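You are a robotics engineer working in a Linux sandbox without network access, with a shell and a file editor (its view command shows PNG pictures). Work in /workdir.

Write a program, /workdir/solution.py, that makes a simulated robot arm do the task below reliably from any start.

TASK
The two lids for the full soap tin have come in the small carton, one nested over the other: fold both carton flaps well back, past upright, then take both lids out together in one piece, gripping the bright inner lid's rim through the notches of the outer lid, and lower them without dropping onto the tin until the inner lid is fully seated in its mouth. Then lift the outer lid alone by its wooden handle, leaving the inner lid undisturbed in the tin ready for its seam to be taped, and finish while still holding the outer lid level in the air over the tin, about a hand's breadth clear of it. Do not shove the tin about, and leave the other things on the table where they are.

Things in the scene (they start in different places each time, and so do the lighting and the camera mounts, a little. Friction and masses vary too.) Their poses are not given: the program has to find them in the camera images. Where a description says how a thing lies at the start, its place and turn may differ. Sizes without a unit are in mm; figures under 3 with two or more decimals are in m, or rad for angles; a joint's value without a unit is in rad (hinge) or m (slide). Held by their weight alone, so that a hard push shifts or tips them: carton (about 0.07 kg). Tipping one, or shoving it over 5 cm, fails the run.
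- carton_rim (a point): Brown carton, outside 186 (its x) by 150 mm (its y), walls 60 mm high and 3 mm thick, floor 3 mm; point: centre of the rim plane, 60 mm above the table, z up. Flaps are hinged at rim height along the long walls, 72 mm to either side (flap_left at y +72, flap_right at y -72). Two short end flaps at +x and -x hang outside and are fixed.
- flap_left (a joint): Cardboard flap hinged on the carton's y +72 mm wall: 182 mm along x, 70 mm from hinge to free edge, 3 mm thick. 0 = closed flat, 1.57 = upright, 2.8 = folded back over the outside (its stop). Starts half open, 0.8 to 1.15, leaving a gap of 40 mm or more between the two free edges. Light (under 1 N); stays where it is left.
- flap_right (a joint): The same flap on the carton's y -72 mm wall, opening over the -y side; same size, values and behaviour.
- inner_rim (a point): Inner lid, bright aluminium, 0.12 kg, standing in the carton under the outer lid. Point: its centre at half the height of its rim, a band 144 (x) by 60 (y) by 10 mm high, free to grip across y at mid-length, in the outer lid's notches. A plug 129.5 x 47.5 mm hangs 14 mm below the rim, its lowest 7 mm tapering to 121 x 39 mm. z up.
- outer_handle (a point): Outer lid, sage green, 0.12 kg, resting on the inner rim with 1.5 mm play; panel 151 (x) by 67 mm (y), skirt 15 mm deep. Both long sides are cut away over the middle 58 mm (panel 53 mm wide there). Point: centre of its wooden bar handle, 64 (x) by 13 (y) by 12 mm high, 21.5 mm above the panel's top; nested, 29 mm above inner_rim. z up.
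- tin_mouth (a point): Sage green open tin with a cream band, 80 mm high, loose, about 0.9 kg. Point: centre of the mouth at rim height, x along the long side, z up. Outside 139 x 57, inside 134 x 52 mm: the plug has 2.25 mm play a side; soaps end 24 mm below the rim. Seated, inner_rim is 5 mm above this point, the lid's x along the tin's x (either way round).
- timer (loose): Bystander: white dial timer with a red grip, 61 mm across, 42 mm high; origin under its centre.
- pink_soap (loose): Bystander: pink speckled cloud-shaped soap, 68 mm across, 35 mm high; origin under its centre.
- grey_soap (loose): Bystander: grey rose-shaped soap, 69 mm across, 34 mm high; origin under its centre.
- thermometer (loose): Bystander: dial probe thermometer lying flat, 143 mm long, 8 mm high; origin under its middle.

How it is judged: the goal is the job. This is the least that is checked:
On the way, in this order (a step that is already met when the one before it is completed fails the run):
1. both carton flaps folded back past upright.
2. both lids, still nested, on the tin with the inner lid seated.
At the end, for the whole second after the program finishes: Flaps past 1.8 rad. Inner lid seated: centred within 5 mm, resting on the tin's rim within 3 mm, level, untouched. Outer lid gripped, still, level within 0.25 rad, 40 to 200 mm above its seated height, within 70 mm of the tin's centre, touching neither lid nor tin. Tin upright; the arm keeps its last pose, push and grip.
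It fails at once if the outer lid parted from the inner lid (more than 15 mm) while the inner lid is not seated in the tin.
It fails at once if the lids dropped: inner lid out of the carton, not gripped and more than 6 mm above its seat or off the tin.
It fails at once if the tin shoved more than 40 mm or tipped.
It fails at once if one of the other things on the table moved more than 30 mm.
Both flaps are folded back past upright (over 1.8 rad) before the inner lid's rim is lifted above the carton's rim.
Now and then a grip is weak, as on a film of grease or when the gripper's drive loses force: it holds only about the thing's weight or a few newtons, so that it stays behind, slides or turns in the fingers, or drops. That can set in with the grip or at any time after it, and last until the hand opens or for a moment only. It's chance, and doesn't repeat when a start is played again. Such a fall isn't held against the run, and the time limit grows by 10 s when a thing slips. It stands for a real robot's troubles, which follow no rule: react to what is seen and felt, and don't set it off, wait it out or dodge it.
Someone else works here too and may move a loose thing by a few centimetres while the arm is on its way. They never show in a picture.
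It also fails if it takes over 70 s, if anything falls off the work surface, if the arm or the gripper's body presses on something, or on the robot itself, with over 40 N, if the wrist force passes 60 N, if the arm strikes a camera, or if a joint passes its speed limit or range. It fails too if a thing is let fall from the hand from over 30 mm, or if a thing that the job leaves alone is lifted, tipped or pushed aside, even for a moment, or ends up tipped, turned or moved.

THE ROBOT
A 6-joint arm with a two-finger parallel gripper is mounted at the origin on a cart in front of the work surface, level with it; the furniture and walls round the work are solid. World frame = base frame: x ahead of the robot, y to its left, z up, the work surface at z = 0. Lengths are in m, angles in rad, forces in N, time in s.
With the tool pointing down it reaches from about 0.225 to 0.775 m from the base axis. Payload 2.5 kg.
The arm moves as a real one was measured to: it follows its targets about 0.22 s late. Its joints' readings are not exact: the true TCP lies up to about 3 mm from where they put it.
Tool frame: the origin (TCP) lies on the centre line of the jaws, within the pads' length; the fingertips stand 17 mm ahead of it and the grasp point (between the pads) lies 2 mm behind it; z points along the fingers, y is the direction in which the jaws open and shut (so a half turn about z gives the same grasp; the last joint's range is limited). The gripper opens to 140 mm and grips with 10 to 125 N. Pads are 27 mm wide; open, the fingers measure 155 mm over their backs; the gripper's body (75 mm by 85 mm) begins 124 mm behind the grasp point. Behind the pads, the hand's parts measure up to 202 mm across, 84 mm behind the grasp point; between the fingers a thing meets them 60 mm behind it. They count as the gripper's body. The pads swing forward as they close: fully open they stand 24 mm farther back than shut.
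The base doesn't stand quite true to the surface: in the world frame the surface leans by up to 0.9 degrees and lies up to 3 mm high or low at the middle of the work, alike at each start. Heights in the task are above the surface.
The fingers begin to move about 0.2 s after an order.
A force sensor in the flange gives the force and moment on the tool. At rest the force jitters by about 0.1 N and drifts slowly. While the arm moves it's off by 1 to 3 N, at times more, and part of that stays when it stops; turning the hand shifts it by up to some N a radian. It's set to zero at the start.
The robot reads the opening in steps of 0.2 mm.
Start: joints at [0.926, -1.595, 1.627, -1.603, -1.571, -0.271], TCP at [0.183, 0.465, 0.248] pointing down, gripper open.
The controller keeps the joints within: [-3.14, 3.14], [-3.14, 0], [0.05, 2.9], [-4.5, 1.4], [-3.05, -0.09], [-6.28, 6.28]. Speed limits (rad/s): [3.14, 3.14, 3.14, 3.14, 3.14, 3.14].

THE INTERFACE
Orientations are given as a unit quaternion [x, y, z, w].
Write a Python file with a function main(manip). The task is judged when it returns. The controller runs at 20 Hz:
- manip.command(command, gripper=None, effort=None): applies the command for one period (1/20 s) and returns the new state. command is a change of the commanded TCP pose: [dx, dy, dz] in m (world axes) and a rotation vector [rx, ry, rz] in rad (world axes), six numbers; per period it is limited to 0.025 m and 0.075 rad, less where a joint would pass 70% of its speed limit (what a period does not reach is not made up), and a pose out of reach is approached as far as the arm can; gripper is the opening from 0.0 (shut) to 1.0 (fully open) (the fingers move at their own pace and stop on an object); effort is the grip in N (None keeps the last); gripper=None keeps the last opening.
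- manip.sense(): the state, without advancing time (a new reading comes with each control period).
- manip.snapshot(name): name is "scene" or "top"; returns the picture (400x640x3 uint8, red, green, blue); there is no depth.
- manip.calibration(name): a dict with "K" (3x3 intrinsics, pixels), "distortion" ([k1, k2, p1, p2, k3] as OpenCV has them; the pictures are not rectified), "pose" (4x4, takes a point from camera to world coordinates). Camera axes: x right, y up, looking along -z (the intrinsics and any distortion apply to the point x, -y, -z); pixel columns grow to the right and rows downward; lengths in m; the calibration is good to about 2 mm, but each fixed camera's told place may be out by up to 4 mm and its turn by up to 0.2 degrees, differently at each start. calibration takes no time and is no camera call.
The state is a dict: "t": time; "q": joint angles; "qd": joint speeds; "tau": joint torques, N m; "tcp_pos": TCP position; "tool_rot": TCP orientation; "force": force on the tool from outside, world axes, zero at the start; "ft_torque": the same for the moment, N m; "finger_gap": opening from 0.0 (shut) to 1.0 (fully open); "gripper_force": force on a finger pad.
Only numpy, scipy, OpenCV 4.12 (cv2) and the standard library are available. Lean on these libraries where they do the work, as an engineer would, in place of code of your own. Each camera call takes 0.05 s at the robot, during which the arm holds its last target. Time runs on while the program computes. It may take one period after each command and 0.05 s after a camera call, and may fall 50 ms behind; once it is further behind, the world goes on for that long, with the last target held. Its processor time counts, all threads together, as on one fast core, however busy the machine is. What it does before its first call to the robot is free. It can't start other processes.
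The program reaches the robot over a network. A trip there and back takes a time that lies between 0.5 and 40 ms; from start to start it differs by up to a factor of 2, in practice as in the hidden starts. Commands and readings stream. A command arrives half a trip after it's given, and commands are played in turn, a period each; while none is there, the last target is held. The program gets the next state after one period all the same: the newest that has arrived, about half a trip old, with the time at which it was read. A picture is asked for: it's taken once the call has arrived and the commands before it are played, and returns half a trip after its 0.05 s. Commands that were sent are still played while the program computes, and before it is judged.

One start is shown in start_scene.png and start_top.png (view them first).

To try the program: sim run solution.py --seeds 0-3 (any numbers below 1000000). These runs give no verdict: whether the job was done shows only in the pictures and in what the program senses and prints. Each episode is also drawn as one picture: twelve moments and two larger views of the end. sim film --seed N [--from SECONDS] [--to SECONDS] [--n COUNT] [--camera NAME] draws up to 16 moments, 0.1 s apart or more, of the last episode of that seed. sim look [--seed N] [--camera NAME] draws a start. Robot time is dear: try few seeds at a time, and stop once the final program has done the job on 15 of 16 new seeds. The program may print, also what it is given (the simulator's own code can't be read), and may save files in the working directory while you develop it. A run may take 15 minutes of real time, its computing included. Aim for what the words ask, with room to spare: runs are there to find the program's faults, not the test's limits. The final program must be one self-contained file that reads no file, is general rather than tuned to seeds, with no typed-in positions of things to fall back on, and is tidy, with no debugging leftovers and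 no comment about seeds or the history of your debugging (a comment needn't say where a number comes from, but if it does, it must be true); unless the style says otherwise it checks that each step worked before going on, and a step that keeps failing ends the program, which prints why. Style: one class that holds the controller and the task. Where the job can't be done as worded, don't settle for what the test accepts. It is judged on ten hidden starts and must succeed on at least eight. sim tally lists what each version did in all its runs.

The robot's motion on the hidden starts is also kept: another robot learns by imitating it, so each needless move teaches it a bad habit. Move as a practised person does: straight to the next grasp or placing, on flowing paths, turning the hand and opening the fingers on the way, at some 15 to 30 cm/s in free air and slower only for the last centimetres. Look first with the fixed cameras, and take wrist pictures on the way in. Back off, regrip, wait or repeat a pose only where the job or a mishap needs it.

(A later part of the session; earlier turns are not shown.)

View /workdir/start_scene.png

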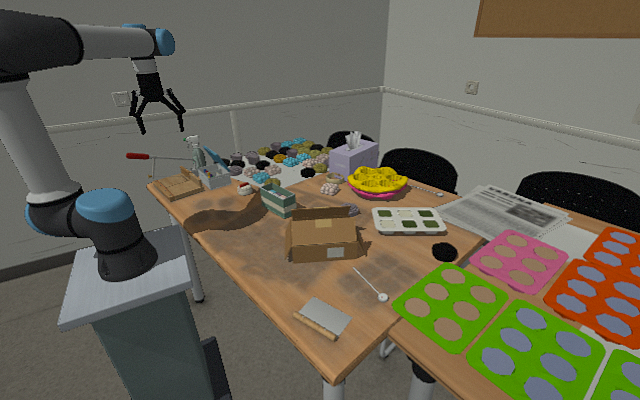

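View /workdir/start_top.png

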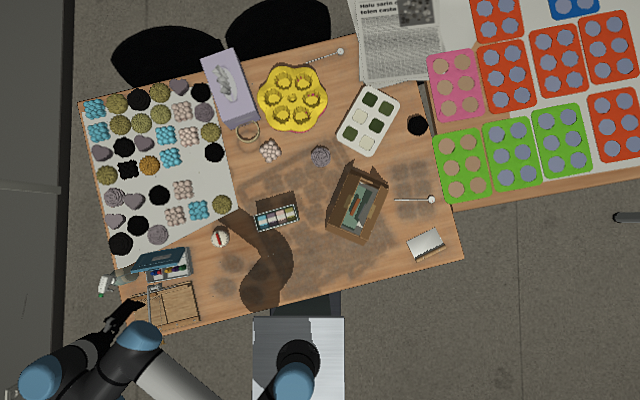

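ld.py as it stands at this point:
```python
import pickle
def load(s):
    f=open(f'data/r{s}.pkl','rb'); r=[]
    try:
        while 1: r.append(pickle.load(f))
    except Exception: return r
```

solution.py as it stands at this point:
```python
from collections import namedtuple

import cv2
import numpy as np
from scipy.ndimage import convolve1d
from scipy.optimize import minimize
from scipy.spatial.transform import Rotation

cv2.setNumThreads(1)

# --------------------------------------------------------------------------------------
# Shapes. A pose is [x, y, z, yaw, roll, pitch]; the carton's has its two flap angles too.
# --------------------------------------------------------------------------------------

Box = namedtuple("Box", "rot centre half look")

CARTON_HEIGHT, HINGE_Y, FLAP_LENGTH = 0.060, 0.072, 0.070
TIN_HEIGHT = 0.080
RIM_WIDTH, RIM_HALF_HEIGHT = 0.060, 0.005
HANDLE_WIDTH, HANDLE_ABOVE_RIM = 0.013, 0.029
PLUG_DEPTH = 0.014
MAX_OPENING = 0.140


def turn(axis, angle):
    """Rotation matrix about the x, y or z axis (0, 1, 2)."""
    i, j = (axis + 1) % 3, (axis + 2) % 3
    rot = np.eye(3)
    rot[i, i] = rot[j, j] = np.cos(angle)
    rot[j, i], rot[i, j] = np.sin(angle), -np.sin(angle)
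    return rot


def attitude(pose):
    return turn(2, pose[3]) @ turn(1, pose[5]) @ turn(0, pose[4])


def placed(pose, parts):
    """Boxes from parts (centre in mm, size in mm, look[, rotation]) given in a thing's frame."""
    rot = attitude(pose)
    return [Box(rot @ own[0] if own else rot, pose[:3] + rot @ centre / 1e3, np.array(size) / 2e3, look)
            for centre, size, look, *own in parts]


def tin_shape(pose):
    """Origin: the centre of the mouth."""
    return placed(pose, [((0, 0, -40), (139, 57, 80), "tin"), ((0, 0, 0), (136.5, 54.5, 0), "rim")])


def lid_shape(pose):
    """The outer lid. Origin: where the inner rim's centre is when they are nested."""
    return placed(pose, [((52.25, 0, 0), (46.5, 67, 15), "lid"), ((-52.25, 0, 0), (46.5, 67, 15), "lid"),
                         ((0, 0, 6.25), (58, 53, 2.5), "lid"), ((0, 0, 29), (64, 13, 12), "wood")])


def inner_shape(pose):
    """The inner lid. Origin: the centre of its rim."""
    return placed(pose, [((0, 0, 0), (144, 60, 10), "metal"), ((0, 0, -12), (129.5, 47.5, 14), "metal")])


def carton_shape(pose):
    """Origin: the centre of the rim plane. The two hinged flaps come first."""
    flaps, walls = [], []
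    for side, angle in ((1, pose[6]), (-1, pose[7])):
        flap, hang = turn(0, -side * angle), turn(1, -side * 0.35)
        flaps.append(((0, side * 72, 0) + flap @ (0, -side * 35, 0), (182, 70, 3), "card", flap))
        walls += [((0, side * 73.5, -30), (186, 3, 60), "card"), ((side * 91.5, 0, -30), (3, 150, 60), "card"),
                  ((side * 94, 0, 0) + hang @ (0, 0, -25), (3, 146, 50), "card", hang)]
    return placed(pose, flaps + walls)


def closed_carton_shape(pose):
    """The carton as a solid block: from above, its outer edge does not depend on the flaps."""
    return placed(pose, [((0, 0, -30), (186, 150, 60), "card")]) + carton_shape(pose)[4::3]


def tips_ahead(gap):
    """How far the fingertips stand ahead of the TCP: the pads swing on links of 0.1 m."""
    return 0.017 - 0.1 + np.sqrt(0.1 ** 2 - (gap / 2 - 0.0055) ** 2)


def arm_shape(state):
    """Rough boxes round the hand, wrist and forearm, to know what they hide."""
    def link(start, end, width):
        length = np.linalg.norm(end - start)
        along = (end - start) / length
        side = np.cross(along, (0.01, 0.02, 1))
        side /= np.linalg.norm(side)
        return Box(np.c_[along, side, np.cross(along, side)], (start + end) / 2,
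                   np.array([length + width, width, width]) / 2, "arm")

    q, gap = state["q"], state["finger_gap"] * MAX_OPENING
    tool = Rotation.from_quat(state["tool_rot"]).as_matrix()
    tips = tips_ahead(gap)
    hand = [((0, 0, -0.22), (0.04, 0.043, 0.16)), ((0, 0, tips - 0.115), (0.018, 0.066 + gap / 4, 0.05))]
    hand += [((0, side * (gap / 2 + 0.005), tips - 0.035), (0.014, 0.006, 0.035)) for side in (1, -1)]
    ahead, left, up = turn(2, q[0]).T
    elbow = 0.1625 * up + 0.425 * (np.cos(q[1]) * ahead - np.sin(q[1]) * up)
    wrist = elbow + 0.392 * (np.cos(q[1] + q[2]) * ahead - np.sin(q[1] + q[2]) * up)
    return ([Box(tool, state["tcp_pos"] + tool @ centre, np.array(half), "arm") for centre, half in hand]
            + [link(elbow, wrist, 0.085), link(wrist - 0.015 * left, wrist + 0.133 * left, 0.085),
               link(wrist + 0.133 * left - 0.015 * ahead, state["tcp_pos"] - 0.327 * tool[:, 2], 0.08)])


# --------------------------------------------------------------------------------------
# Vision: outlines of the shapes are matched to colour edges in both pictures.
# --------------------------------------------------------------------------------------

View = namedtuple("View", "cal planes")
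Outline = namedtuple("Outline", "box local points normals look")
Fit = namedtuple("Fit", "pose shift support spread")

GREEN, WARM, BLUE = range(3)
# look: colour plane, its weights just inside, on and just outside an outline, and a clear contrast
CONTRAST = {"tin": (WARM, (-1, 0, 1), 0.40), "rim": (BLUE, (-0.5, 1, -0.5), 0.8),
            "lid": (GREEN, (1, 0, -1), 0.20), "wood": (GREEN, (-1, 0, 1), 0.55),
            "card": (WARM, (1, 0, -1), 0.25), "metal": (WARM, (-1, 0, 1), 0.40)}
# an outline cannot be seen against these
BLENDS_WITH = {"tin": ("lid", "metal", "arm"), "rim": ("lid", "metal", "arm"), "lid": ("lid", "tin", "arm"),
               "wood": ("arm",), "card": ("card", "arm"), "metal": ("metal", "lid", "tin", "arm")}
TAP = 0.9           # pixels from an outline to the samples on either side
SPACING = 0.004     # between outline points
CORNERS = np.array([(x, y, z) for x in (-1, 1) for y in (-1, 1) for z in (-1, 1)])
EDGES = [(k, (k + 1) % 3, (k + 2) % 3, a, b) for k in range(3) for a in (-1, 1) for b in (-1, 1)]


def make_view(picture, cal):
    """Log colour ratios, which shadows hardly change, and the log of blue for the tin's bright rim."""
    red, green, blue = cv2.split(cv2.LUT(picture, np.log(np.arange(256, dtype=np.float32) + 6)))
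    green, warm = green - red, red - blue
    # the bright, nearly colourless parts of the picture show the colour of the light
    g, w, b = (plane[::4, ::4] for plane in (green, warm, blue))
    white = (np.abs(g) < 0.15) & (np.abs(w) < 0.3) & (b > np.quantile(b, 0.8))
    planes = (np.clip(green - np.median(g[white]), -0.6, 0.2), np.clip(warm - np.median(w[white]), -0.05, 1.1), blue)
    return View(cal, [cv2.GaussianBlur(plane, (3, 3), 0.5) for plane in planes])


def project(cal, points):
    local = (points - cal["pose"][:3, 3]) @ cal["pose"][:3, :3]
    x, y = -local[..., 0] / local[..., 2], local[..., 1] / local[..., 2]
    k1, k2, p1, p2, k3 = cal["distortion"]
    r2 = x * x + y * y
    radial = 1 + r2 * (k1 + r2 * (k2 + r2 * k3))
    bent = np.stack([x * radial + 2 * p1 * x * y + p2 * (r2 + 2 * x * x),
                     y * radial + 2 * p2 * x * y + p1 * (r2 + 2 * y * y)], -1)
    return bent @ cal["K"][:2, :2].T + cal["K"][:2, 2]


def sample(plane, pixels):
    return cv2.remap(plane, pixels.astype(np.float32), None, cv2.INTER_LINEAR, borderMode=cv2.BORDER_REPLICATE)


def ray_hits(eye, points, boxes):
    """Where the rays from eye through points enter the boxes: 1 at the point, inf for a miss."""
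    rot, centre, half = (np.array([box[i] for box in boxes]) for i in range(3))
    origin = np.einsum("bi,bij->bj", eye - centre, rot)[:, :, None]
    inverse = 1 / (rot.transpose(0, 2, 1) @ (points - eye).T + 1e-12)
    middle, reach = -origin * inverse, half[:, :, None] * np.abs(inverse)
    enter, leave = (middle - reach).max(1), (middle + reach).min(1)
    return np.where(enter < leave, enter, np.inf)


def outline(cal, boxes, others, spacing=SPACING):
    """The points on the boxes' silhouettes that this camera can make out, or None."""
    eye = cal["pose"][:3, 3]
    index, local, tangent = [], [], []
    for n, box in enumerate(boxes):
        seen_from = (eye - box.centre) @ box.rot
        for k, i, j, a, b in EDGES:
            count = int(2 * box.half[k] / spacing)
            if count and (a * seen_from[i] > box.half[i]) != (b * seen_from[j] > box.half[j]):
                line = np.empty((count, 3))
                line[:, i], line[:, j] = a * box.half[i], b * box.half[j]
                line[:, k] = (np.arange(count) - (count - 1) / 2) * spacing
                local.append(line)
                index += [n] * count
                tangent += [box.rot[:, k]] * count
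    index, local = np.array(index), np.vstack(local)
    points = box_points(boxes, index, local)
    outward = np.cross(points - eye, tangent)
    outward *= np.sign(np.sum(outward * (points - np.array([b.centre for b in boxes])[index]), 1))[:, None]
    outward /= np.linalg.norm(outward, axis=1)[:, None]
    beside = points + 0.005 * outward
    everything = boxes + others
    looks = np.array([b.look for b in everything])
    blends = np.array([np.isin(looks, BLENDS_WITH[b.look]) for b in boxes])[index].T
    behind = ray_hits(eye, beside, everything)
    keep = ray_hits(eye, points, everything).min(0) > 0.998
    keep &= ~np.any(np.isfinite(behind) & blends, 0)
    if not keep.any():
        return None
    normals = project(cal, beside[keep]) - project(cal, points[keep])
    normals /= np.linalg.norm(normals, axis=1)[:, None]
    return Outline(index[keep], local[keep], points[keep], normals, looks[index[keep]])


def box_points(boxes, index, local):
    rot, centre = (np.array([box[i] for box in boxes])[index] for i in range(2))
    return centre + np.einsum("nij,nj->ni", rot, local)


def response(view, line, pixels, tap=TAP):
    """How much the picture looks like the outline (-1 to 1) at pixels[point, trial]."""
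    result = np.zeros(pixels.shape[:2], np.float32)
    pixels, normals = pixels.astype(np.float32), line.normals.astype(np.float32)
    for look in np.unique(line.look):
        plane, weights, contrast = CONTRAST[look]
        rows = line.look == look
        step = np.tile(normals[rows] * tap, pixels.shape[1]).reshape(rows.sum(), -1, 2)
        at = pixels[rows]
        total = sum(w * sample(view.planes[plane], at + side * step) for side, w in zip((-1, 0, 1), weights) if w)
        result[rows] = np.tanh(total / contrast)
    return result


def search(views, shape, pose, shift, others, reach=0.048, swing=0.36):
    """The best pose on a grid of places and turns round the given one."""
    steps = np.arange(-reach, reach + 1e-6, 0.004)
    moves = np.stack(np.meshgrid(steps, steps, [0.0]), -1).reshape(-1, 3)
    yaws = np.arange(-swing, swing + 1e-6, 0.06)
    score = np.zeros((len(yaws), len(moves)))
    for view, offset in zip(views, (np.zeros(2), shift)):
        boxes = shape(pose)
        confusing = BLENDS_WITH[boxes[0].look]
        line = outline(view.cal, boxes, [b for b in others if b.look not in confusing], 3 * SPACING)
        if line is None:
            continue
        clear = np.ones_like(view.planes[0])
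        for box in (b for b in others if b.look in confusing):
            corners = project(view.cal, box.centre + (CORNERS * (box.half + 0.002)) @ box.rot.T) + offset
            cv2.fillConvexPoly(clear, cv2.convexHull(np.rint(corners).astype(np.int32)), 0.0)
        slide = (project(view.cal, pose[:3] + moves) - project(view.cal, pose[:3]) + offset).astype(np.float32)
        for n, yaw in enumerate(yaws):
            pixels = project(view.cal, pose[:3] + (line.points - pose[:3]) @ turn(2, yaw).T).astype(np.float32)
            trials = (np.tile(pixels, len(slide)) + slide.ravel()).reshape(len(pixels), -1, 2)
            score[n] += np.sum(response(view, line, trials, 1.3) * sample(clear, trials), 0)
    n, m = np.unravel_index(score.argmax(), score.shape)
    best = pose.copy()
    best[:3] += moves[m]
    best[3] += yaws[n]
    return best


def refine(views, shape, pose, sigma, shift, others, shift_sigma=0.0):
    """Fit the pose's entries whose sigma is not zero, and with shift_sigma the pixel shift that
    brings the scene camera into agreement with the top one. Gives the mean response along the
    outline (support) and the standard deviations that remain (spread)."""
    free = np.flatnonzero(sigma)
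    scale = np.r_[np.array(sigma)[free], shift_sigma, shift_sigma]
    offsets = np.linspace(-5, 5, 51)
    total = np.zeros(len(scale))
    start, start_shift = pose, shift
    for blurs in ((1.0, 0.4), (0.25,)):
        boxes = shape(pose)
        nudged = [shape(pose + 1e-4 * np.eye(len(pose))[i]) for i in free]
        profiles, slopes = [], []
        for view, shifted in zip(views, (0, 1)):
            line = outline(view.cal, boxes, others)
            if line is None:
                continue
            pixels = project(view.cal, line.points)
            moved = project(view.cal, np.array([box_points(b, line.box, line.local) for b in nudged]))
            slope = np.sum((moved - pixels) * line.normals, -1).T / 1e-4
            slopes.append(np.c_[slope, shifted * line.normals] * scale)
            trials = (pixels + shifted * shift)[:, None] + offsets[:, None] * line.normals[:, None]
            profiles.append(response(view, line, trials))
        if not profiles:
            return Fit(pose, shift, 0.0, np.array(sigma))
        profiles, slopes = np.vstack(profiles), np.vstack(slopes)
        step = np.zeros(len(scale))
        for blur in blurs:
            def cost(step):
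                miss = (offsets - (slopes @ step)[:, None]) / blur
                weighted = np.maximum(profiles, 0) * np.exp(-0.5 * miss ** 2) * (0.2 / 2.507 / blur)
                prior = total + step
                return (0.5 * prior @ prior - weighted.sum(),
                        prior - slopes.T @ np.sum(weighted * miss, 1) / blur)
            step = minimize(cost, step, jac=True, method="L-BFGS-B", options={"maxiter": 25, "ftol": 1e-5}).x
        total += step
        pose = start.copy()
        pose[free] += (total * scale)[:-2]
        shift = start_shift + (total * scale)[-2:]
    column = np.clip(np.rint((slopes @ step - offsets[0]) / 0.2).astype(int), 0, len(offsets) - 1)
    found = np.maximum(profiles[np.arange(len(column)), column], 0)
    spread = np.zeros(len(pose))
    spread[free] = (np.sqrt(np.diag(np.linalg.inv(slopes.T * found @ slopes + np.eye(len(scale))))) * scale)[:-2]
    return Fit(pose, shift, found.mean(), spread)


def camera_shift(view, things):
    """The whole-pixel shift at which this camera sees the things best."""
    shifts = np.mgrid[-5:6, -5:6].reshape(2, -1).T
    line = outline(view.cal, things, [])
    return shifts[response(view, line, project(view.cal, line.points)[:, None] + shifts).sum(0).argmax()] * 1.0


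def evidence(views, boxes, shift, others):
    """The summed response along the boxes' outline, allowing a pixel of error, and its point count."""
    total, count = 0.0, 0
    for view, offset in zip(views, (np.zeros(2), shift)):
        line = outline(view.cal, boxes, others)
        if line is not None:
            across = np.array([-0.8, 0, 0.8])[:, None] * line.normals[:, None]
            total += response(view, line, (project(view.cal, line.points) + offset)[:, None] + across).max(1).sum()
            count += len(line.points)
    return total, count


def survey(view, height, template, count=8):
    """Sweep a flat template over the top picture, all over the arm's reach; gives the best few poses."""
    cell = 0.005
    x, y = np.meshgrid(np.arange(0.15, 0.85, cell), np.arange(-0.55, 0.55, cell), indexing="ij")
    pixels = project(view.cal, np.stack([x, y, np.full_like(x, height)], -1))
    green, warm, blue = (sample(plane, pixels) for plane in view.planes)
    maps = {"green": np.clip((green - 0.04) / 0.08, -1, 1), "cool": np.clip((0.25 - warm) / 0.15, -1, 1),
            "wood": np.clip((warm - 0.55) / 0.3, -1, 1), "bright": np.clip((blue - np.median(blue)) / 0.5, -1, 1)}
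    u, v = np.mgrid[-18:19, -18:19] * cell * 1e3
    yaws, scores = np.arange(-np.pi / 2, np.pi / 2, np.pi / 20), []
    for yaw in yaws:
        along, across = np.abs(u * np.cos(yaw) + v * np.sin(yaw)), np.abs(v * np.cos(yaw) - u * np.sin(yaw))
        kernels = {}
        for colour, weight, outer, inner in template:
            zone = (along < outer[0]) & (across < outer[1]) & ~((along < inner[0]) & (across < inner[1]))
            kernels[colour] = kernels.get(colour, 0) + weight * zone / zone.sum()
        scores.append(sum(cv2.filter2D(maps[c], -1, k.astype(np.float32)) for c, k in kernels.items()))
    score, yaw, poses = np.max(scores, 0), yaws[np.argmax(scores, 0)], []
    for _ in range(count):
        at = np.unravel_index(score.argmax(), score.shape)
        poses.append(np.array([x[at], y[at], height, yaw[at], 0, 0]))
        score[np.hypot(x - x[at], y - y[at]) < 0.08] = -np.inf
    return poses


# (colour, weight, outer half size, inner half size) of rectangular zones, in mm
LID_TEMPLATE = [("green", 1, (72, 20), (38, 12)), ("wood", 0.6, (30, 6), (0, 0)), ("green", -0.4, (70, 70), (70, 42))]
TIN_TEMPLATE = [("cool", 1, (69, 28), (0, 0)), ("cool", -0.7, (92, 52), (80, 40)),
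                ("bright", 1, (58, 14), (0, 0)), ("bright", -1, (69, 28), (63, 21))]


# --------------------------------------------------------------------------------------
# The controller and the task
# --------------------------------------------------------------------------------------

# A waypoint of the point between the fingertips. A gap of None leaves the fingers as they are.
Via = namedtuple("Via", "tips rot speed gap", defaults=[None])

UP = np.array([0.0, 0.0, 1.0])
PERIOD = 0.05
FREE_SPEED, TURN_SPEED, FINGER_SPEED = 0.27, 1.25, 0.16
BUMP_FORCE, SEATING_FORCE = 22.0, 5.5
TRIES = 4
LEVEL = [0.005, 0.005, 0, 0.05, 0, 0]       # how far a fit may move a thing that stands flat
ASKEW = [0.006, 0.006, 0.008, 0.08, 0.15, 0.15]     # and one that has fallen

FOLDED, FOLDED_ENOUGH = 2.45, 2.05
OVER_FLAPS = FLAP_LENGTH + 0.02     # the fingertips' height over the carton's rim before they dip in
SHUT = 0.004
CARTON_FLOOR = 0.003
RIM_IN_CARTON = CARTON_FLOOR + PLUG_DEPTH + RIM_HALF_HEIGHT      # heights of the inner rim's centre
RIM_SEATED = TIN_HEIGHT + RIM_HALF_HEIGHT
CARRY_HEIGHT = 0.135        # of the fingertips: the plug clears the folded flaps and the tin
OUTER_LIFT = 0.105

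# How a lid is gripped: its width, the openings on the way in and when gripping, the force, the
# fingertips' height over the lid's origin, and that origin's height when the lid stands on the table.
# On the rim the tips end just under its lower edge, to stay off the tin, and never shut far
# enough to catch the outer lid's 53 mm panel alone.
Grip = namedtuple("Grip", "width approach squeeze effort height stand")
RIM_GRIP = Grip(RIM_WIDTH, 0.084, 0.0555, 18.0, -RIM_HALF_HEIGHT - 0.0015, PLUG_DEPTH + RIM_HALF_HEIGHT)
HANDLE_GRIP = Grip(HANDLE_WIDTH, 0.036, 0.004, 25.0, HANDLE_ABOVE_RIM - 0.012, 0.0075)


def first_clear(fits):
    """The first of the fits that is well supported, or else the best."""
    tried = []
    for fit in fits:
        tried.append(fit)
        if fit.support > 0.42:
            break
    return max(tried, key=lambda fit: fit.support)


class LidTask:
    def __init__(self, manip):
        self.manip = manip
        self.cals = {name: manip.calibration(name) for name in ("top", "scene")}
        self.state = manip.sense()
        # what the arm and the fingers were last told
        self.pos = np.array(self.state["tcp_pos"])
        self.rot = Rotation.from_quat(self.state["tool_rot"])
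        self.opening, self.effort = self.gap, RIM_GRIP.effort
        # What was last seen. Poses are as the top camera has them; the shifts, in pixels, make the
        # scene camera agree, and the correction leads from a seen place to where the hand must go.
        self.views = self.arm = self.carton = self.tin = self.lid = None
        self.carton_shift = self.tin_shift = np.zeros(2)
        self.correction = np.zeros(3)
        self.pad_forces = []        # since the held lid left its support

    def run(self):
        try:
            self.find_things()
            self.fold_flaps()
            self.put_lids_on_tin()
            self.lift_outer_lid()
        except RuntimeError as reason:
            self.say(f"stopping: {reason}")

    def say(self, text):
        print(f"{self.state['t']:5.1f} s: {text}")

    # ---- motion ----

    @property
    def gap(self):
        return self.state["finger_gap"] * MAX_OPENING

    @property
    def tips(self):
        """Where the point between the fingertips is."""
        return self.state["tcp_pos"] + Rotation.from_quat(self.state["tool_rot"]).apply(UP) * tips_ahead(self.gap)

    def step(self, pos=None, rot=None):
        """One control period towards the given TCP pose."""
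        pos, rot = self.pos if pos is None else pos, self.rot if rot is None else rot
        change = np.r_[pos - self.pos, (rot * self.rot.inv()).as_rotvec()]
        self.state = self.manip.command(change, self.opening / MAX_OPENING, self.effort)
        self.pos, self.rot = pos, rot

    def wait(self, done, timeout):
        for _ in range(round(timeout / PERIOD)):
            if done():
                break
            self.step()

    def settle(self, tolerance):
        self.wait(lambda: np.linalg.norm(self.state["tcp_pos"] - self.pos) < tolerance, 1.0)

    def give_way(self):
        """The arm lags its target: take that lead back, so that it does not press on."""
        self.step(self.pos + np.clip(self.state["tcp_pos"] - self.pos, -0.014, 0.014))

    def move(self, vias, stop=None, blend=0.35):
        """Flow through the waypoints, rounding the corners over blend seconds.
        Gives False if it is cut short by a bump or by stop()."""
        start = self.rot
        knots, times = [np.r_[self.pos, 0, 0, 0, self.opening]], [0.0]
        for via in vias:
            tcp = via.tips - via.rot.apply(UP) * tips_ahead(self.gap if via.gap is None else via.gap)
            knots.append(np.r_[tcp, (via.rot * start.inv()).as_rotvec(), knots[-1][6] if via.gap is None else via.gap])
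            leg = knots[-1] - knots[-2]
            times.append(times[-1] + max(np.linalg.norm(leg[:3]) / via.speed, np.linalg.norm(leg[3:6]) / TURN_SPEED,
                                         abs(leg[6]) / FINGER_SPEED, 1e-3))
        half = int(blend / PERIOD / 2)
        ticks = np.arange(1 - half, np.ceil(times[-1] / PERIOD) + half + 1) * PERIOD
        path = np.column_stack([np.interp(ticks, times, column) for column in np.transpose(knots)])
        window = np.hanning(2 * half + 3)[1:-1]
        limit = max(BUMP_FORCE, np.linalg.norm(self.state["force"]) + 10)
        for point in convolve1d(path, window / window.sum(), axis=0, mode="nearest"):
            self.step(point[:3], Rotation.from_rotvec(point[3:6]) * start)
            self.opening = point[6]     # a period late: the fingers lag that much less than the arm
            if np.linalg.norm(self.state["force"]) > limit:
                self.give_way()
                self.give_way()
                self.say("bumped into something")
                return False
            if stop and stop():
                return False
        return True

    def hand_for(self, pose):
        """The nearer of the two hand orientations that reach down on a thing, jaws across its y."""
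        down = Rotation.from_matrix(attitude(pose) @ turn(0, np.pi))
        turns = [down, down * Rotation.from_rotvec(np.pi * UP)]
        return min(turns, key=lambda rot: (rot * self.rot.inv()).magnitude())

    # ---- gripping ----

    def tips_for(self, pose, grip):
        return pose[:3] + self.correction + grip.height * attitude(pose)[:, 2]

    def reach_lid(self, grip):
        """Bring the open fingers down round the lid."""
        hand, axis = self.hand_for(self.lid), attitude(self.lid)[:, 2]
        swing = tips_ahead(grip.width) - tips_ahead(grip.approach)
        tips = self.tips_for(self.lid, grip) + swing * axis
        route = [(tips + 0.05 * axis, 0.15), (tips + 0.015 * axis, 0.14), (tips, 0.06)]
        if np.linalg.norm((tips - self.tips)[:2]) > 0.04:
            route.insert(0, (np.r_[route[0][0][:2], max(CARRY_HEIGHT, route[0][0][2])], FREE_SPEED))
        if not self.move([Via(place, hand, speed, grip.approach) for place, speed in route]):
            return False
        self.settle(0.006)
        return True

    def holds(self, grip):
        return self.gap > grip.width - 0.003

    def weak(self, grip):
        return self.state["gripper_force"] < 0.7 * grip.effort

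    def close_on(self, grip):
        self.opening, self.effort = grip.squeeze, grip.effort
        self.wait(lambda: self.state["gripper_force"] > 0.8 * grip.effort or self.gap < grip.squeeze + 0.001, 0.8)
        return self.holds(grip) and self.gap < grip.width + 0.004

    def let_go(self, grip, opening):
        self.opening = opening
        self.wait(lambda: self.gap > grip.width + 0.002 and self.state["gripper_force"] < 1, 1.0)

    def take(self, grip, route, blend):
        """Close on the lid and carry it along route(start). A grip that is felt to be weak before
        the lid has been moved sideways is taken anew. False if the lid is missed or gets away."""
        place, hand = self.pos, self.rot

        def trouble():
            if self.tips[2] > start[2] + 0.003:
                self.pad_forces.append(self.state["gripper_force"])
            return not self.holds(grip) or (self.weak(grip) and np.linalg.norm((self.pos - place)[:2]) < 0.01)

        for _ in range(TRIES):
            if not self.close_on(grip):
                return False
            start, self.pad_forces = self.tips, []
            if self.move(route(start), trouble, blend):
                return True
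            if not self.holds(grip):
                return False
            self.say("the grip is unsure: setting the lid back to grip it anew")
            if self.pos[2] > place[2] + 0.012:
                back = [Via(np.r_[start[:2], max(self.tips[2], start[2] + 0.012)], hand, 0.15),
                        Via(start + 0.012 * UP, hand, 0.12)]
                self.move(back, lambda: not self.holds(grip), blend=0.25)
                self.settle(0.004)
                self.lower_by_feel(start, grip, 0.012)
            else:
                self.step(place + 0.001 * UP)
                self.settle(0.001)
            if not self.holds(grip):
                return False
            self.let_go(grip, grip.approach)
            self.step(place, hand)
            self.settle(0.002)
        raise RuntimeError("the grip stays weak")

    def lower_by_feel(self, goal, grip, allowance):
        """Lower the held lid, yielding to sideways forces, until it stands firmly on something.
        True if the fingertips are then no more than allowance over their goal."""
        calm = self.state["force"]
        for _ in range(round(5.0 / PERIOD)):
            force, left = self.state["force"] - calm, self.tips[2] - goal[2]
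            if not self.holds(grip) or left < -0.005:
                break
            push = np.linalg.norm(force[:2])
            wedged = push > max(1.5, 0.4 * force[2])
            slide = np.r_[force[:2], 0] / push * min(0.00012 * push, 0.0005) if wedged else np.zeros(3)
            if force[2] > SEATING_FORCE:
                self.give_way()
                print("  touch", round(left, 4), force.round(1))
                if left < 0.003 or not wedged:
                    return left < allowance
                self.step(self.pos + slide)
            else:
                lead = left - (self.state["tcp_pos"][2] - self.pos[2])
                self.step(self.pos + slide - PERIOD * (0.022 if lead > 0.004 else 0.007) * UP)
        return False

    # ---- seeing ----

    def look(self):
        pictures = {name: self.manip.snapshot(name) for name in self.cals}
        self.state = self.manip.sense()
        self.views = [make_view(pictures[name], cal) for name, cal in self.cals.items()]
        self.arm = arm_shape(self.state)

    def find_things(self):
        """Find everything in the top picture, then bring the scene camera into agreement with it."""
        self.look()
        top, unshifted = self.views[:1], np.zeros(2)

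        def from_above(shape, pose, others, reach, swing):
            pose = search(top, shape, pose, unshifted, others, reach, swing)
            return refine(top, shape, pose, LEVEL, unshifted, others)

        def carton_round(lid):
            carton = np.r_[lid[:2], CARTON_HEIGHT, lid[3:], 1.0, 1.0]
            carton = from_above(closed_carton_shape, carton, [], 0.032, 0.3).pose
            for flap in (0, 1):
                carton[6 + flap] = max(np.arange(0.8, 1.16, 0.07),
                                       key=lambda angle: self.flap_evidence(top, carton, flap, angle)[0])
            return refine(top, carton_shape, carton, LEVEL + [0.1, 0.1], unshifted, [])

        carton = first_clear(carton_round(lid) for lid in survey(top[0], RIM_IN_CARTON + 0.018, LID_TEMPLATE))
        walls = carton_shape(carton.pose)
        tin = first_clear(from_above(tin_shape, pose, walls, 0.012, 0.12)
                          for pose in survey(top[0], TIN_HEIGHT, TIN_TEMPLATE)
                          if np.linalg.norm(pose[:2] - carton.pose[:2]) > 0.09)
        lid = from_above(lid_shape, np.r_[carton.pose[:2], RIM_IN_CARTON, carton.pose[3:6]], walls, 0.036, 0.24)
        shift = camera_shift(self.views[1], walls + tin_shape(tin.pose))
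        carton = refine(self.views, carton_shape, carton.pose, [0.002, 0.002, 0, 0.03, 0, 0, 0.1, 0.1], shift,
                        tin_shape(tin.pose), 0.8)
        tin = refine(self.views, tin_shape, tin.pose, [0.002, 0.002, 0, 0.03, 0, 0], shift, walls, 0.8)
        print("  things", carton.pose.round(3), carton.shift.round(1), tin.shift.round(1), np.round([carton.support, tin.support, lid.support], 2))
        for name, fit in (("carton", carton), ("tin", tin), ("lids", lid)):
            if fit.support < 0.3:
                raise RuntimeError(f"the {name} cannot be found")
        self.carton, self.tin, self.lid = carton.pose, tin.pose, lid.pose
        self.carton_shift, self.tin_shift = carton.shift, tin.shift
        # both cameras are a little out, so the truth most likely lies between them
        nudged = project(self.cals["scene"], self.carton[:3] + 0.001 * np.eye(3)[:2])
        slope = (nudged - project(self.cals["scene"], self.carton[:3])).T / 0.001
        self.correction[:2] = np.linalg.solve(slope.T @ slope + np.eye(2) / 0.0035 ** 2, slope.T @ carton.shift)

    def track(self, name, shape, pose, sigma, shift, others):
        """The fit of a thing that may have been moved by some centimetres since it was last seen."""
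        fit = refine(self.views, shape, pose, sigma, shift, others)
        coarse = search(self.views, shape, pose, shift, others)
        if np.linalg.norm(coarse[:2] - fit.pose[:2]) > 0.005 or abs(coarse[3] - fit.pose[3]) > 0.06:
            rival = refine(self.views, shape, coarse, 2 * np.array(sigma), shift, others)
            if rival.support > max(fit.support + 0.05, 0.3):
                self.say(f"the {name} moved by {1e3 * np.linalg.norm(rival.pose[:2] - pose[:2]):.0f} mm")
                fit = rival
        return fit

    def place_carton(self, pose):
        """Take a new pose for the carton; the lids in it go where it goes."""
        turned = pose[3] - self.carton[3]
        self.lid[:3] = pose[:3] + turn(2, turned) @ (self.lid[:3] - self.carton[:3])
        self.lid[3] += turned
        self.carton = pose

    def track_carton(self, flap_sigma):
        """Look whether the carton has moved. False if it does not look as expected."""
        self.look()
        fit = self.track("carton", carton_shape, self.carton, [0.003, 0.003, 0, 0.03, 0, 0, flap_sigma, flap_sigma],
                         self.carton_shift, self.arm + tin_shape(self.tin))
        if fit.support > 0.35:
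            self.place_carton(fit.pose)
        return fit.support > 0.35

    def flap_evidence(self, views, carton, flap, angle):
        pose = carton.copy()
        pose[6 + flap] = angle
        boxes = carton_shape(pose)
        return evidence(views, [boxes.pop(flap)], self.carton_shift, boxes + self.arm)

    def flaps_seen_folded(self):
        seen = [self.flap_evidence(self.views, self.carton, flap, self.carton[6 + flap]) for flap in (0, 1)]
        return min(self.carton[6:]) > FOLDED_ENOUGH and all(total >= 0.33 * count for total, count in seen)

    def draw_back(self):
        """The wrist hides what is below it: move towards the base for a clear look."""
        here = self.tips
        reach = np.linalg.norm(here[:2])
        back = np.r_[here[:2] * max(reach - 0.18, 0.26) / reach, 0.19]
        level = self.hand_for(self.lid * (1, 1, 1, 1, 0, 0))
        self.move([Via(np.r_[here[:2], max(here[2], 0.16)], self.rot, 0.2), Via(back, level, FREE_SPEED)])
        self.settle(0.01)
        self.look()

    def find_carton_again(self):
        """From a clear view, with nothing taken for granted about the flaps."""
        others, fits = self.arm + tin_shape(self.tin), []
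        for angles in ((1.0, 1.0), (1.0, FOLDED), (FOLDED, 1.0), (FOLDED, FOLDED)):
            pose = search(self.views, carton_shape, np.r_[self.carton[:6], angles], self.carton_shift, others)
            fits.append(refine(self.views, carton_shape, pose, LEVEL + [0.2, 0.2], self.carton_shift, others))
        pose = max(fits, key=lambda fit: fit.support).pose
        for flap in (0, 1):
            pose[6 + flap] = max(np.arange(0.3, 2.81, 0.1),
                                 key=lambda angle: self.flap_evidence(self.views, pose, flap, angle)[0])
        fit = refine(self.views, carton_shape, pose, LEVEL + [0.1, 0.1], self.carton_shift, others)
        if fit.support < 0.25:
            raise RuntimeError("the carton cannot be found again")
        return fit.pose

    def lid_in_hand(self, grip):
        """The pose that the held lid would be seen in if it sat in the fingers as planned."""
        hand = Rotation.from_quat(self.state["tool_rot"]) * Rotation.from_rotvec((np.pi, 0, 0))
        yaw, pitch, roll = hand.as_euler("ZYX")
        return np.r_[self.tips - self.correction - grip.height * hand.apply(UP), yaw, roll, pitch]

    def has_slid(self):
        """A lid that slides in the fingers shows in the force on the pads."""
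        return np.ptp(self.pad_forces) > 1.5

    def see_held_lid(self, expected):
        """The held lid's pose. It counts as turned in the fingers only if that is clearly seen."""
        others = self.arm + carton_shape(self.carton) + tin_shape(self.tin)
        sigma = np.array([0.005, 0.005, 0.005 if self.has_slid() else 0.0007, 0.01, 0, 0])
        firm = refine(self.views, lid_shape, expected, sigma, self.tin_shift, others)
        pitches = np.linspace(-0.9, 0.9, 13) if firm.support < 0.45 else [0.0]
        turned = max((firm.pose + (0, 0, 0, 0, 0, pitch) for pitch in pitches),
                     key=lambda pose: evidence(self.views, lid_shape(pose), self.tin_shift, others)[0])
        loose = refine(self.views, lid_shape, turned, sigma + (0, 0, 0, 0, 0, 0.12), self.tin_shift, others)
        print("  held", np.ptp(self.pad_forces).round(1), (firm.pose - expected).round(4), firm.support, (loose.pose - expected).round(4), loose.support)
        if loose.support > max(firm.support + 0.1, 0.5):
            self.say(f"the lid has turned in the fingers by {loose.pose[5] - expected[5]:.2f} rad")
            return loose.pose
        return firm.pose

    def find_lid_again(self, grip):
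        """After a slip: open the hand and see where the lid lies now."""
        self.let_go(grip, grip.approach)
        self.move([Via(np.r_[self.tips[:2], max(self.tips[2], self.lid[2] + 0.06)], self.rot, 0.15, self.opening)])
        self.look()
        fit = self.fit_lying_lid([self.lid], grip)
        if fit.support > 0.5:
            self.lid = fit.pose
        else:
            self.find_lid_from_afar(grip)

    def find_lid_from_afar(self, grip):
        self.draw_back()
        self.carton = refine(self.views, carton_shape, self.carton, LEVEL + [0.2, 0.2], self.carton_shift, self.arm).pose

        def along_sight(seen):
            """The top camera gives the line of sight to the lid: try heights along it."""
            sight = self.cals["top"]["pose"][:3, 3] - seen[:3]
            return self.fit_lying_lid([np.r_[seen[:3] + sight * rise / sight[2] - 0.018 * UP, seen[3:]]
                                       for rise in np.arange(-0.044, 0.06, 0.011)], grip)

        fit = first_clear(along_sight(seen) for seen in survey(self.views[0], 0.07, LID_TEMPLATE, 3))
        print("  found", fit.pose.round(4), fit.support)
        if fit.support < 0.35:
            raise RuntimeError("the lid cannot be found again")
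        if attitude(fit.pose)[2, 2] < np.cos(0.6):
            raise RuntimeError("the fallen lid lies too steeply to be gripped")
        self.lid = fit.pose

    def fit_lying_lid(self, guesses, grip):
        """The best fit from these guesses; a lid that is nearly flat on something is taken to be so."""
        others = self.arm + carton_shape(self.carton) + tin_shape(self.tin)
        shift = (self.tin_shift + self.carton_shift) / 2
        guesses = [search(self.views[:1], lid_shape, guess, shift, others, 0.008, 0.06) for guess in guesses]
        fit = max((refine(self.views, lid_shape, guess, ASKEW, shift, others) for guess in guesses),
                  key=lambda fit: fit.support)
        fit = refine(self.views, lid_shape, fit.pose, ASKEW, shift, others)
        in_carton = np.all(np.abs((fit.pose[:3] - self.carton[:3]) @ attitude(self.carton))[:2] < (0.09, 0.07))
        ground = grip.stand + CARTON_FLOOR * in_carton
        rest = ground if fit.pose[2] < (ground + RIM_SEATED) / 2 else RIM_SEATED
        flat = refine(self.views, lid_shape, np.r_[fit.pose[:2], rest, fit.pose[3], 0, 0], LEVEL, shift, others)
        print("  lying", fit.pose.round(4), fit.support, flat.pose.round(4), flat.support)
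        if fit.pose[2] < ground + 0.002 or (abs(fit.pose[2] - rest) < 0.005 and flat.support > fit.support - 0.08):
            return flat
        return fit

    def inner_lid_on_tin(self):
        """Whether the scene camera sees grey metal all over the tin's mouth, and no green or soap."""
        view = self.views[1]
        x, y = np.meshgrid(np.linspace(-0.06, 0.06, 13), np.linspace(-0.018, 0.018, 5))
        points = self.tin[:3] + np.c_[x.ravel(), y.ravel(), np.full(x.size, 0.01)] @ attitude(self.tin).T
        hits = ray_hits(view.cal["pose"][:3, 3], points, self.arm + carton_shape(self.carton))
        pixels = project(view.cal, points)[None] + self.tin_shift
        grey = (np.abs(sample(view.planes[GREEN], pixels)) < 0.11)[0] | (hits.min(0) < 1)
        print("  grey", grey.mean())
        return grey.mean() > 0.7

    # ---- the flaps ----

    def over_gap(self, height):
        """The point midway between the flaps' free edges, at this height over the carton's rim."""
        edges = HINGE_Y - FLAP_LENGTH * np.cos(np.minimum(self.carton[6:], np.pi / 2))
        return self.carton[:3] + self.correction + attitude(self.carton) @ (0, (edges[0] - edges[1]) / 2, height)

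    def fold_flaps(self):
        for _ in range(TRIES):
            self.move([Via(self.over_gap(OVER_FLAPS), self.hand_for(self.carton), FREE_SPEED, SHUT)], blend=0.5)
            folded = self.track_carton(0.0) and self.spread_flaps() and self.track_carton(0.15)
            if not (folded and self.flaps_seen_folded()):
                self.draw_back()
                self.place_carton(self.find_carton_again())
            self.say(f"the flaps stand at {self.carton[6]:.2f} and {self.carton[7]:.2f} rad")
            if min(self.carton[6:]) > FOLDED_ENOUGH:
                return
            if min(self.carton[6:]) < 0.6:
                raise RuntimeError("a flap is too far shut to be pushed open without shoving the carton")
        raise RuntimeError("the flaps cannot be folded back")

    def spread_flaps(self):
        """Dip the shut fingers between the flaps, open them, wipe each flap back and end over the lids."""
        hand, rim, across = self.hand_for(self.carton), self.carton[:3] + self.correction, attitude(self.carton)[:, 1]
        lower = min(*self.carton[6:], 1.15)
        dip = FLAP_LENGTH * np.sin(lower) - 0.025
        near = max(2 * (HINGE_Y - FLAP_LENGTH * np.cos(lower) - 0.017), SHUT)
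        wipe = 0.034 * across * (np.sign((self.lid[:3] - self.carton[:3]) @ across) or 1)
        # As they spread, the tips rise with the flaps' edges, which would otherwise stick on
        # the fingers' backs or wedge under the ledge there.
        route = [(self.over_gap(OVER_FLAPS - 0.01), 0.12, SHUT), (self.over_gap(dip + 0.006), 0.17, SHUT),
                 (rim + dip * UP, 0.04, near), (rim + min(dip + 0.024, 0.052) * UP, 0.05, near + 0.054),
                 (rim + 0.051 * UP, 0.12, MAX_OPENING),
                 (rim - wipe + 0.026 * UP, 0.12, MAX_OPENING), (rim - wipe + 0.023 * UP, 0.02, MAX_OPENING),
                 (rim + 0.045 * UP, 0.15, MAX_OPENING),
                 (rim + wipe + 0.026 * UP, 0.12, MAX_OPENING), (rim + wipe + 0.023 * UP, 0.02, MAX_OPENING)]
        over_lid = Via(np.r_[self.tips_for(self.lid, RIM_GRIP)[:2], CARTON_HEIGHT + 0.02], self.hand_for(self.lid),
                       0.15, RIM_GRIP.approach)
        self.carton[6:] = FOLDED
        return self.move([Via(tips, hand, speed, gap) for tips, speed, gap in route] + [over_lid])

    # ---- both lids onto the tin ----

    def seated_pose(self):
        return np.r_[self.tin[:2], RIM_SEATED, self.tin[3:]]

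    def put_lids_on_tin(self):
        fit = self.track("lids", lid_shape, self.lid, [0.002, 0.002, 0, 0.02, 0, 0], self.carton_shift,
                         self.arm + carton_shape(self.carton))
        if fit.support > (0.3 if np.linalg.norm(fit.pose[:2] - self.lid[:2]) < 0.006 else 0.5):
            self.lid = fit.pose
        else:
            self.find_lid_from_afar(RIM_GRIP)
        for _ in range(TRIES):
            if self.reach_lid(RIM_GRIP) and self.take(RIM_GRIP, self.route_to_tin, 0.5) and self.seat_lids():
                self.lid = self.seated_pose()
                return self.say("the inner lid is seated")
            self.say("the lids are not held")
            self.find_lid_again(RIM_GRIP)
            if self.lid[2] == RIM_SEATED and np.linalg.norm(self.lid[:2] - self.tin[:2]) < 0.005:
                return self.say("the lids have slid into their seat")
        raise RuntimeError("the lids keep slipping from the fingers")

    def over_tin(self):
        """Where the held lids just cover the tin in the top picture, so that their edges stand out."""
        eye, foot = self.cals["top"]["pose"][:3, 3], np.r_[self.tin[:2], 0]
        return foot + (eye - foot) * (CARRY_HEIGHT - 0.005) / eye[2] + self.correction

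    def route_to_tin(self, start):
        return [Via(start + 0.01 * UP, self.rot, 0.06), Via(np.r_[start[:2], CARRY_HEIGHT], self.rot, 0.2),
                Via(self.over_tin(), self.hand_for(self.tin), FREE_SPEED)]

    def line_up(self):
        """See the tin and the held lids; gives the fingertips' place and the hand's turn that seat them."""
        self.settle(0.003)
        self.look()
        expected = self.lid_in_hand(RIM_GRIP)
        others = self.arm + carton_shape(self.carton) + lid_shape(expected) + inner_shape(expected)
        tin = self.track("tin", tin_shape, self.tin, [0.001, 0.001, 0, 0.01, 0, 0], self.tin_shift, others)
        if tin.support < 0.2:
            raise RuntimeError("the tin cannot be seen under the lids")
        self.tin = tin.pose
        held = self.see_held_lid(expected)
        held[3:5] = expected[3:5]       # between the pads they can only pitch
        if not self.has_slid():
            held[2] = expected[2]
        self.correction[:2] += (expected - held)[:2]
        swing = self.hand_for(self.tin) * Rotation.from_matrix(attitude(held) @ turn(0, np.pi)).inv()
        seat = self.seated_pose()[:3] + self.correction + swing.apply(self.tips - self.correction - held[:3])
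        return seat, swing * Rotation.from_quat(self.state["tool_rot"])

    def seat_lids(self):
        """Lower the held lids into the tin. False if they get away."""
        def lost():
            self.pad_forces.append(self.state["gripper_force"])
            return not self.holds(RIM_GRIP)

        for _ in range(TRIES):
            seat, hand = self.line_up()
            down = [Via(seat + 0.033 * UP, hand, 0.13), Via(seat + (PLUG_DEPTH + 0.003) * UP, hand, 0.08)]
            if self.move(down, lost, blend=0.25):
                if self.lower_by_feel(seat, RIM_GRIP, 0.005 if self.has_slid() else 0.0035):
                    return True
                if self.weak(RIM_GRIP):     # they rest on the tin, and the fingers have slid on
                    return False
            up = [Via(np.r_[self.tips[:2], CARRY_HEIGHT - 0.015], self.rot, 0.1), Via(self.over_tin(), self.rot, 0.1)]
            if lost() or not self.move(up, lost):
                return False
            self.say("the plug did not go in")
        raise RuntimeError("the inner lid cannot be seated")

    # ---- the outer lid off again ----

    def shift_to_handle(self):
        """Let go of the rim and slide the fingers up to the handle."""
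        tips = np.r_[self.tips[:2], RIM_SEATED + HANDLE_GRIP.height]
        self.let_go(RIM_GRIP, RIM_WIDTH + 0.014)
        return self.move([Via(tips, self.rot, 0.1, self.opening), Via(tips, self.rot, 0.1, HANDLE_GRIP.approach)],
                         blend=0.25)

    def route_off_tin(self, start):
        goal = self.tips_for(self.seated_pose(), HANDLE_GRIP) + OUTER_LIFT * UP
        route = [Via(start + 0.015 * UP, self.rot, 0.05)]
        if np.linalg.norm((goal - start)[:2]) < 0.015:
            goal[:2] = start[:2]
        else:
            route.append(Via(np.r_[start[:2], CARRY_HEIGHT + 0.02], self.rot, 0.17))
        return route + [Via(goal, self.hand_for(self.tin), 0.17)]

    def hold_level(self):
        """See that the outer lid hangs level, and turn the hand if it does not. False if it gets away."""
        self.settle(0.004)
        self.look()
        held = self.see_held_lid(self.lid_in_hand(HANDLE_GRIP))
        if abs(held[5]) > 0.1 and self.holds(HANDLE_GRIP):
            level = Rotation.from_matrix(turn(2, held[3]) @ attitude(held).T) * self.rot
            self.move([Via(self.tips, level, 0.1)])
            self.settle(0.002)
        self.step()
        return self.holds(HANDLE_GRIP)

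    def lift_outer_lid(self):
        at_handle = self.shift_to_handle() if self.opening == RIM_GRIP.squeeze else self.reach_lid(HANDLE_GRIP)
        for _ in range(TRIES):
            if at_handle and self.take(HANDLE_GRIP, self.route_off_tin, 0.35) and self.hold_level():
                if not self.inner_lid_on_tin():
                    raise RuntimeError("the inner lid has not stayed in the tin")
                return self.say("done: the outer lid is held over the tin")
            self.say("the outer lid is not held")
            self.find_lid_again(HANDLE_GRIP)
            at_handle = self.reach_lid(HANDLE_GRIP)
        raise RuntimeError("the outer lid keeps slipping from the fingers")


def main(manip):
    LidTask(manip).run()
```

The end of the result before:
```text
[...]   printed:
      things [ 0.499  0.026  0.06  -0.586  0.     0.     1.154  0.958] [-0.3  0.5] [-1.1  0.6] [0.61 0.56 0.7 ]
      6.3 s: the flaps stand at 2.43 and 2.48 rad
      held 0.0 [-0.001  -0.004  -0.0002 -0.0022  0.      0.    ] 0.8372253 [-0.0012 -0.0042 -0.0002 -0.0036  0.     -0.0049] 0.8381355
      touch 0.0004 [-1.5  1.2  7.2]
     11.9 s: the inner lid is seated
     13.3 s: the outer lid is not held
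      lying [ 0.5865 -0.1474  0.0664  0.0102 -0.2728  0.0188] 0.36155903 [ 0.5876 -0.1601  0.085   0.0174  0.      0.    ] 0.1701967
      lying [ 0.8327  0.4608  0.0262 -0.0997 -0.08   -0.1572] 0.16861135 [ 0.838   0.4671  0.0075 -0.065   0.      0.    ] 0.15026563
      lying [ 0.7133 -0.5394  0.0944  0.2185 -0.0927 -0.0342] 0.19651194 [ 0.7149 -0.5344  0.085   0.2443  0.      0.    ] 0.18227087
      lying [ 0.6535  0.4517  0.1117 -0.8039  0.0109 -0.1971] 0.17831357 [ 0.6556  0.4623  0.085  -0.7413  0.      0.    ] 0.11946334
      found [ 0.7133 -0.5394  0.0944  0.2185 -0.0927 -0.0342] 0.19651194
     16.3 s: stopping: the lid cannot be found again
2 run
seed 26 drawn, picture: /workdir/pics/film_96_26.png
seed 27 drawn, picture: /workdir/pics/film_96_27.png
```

```bash
cd /workdir; sed -i 's/if self.opening == RIM_GRIP.squeeze else/if self.state["gripper_force"] > 1 else/' task.py; python3 - <<'E'
import cv2,numpy as np,solution as S
from ld import load
o=[]
for s in (16,17,18,19,26,27):
    r=load(s); a=[x[2] for x in r if x[0]=='p'][-2:]
    o.append(np.hstack([cv2.resize(a[0][110:310,210:460],None,fx=1.6,fy=1.6),cv2.resize(a[1][120:320,200:450],None,fx=1.6,fy=1.6)]))
cv2.imwrite('z.png',np.vstack([np.hstack(o[i:i+2]) for i in(0,2,4)])[...,::-1])
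E
```

View /workdir/z.png

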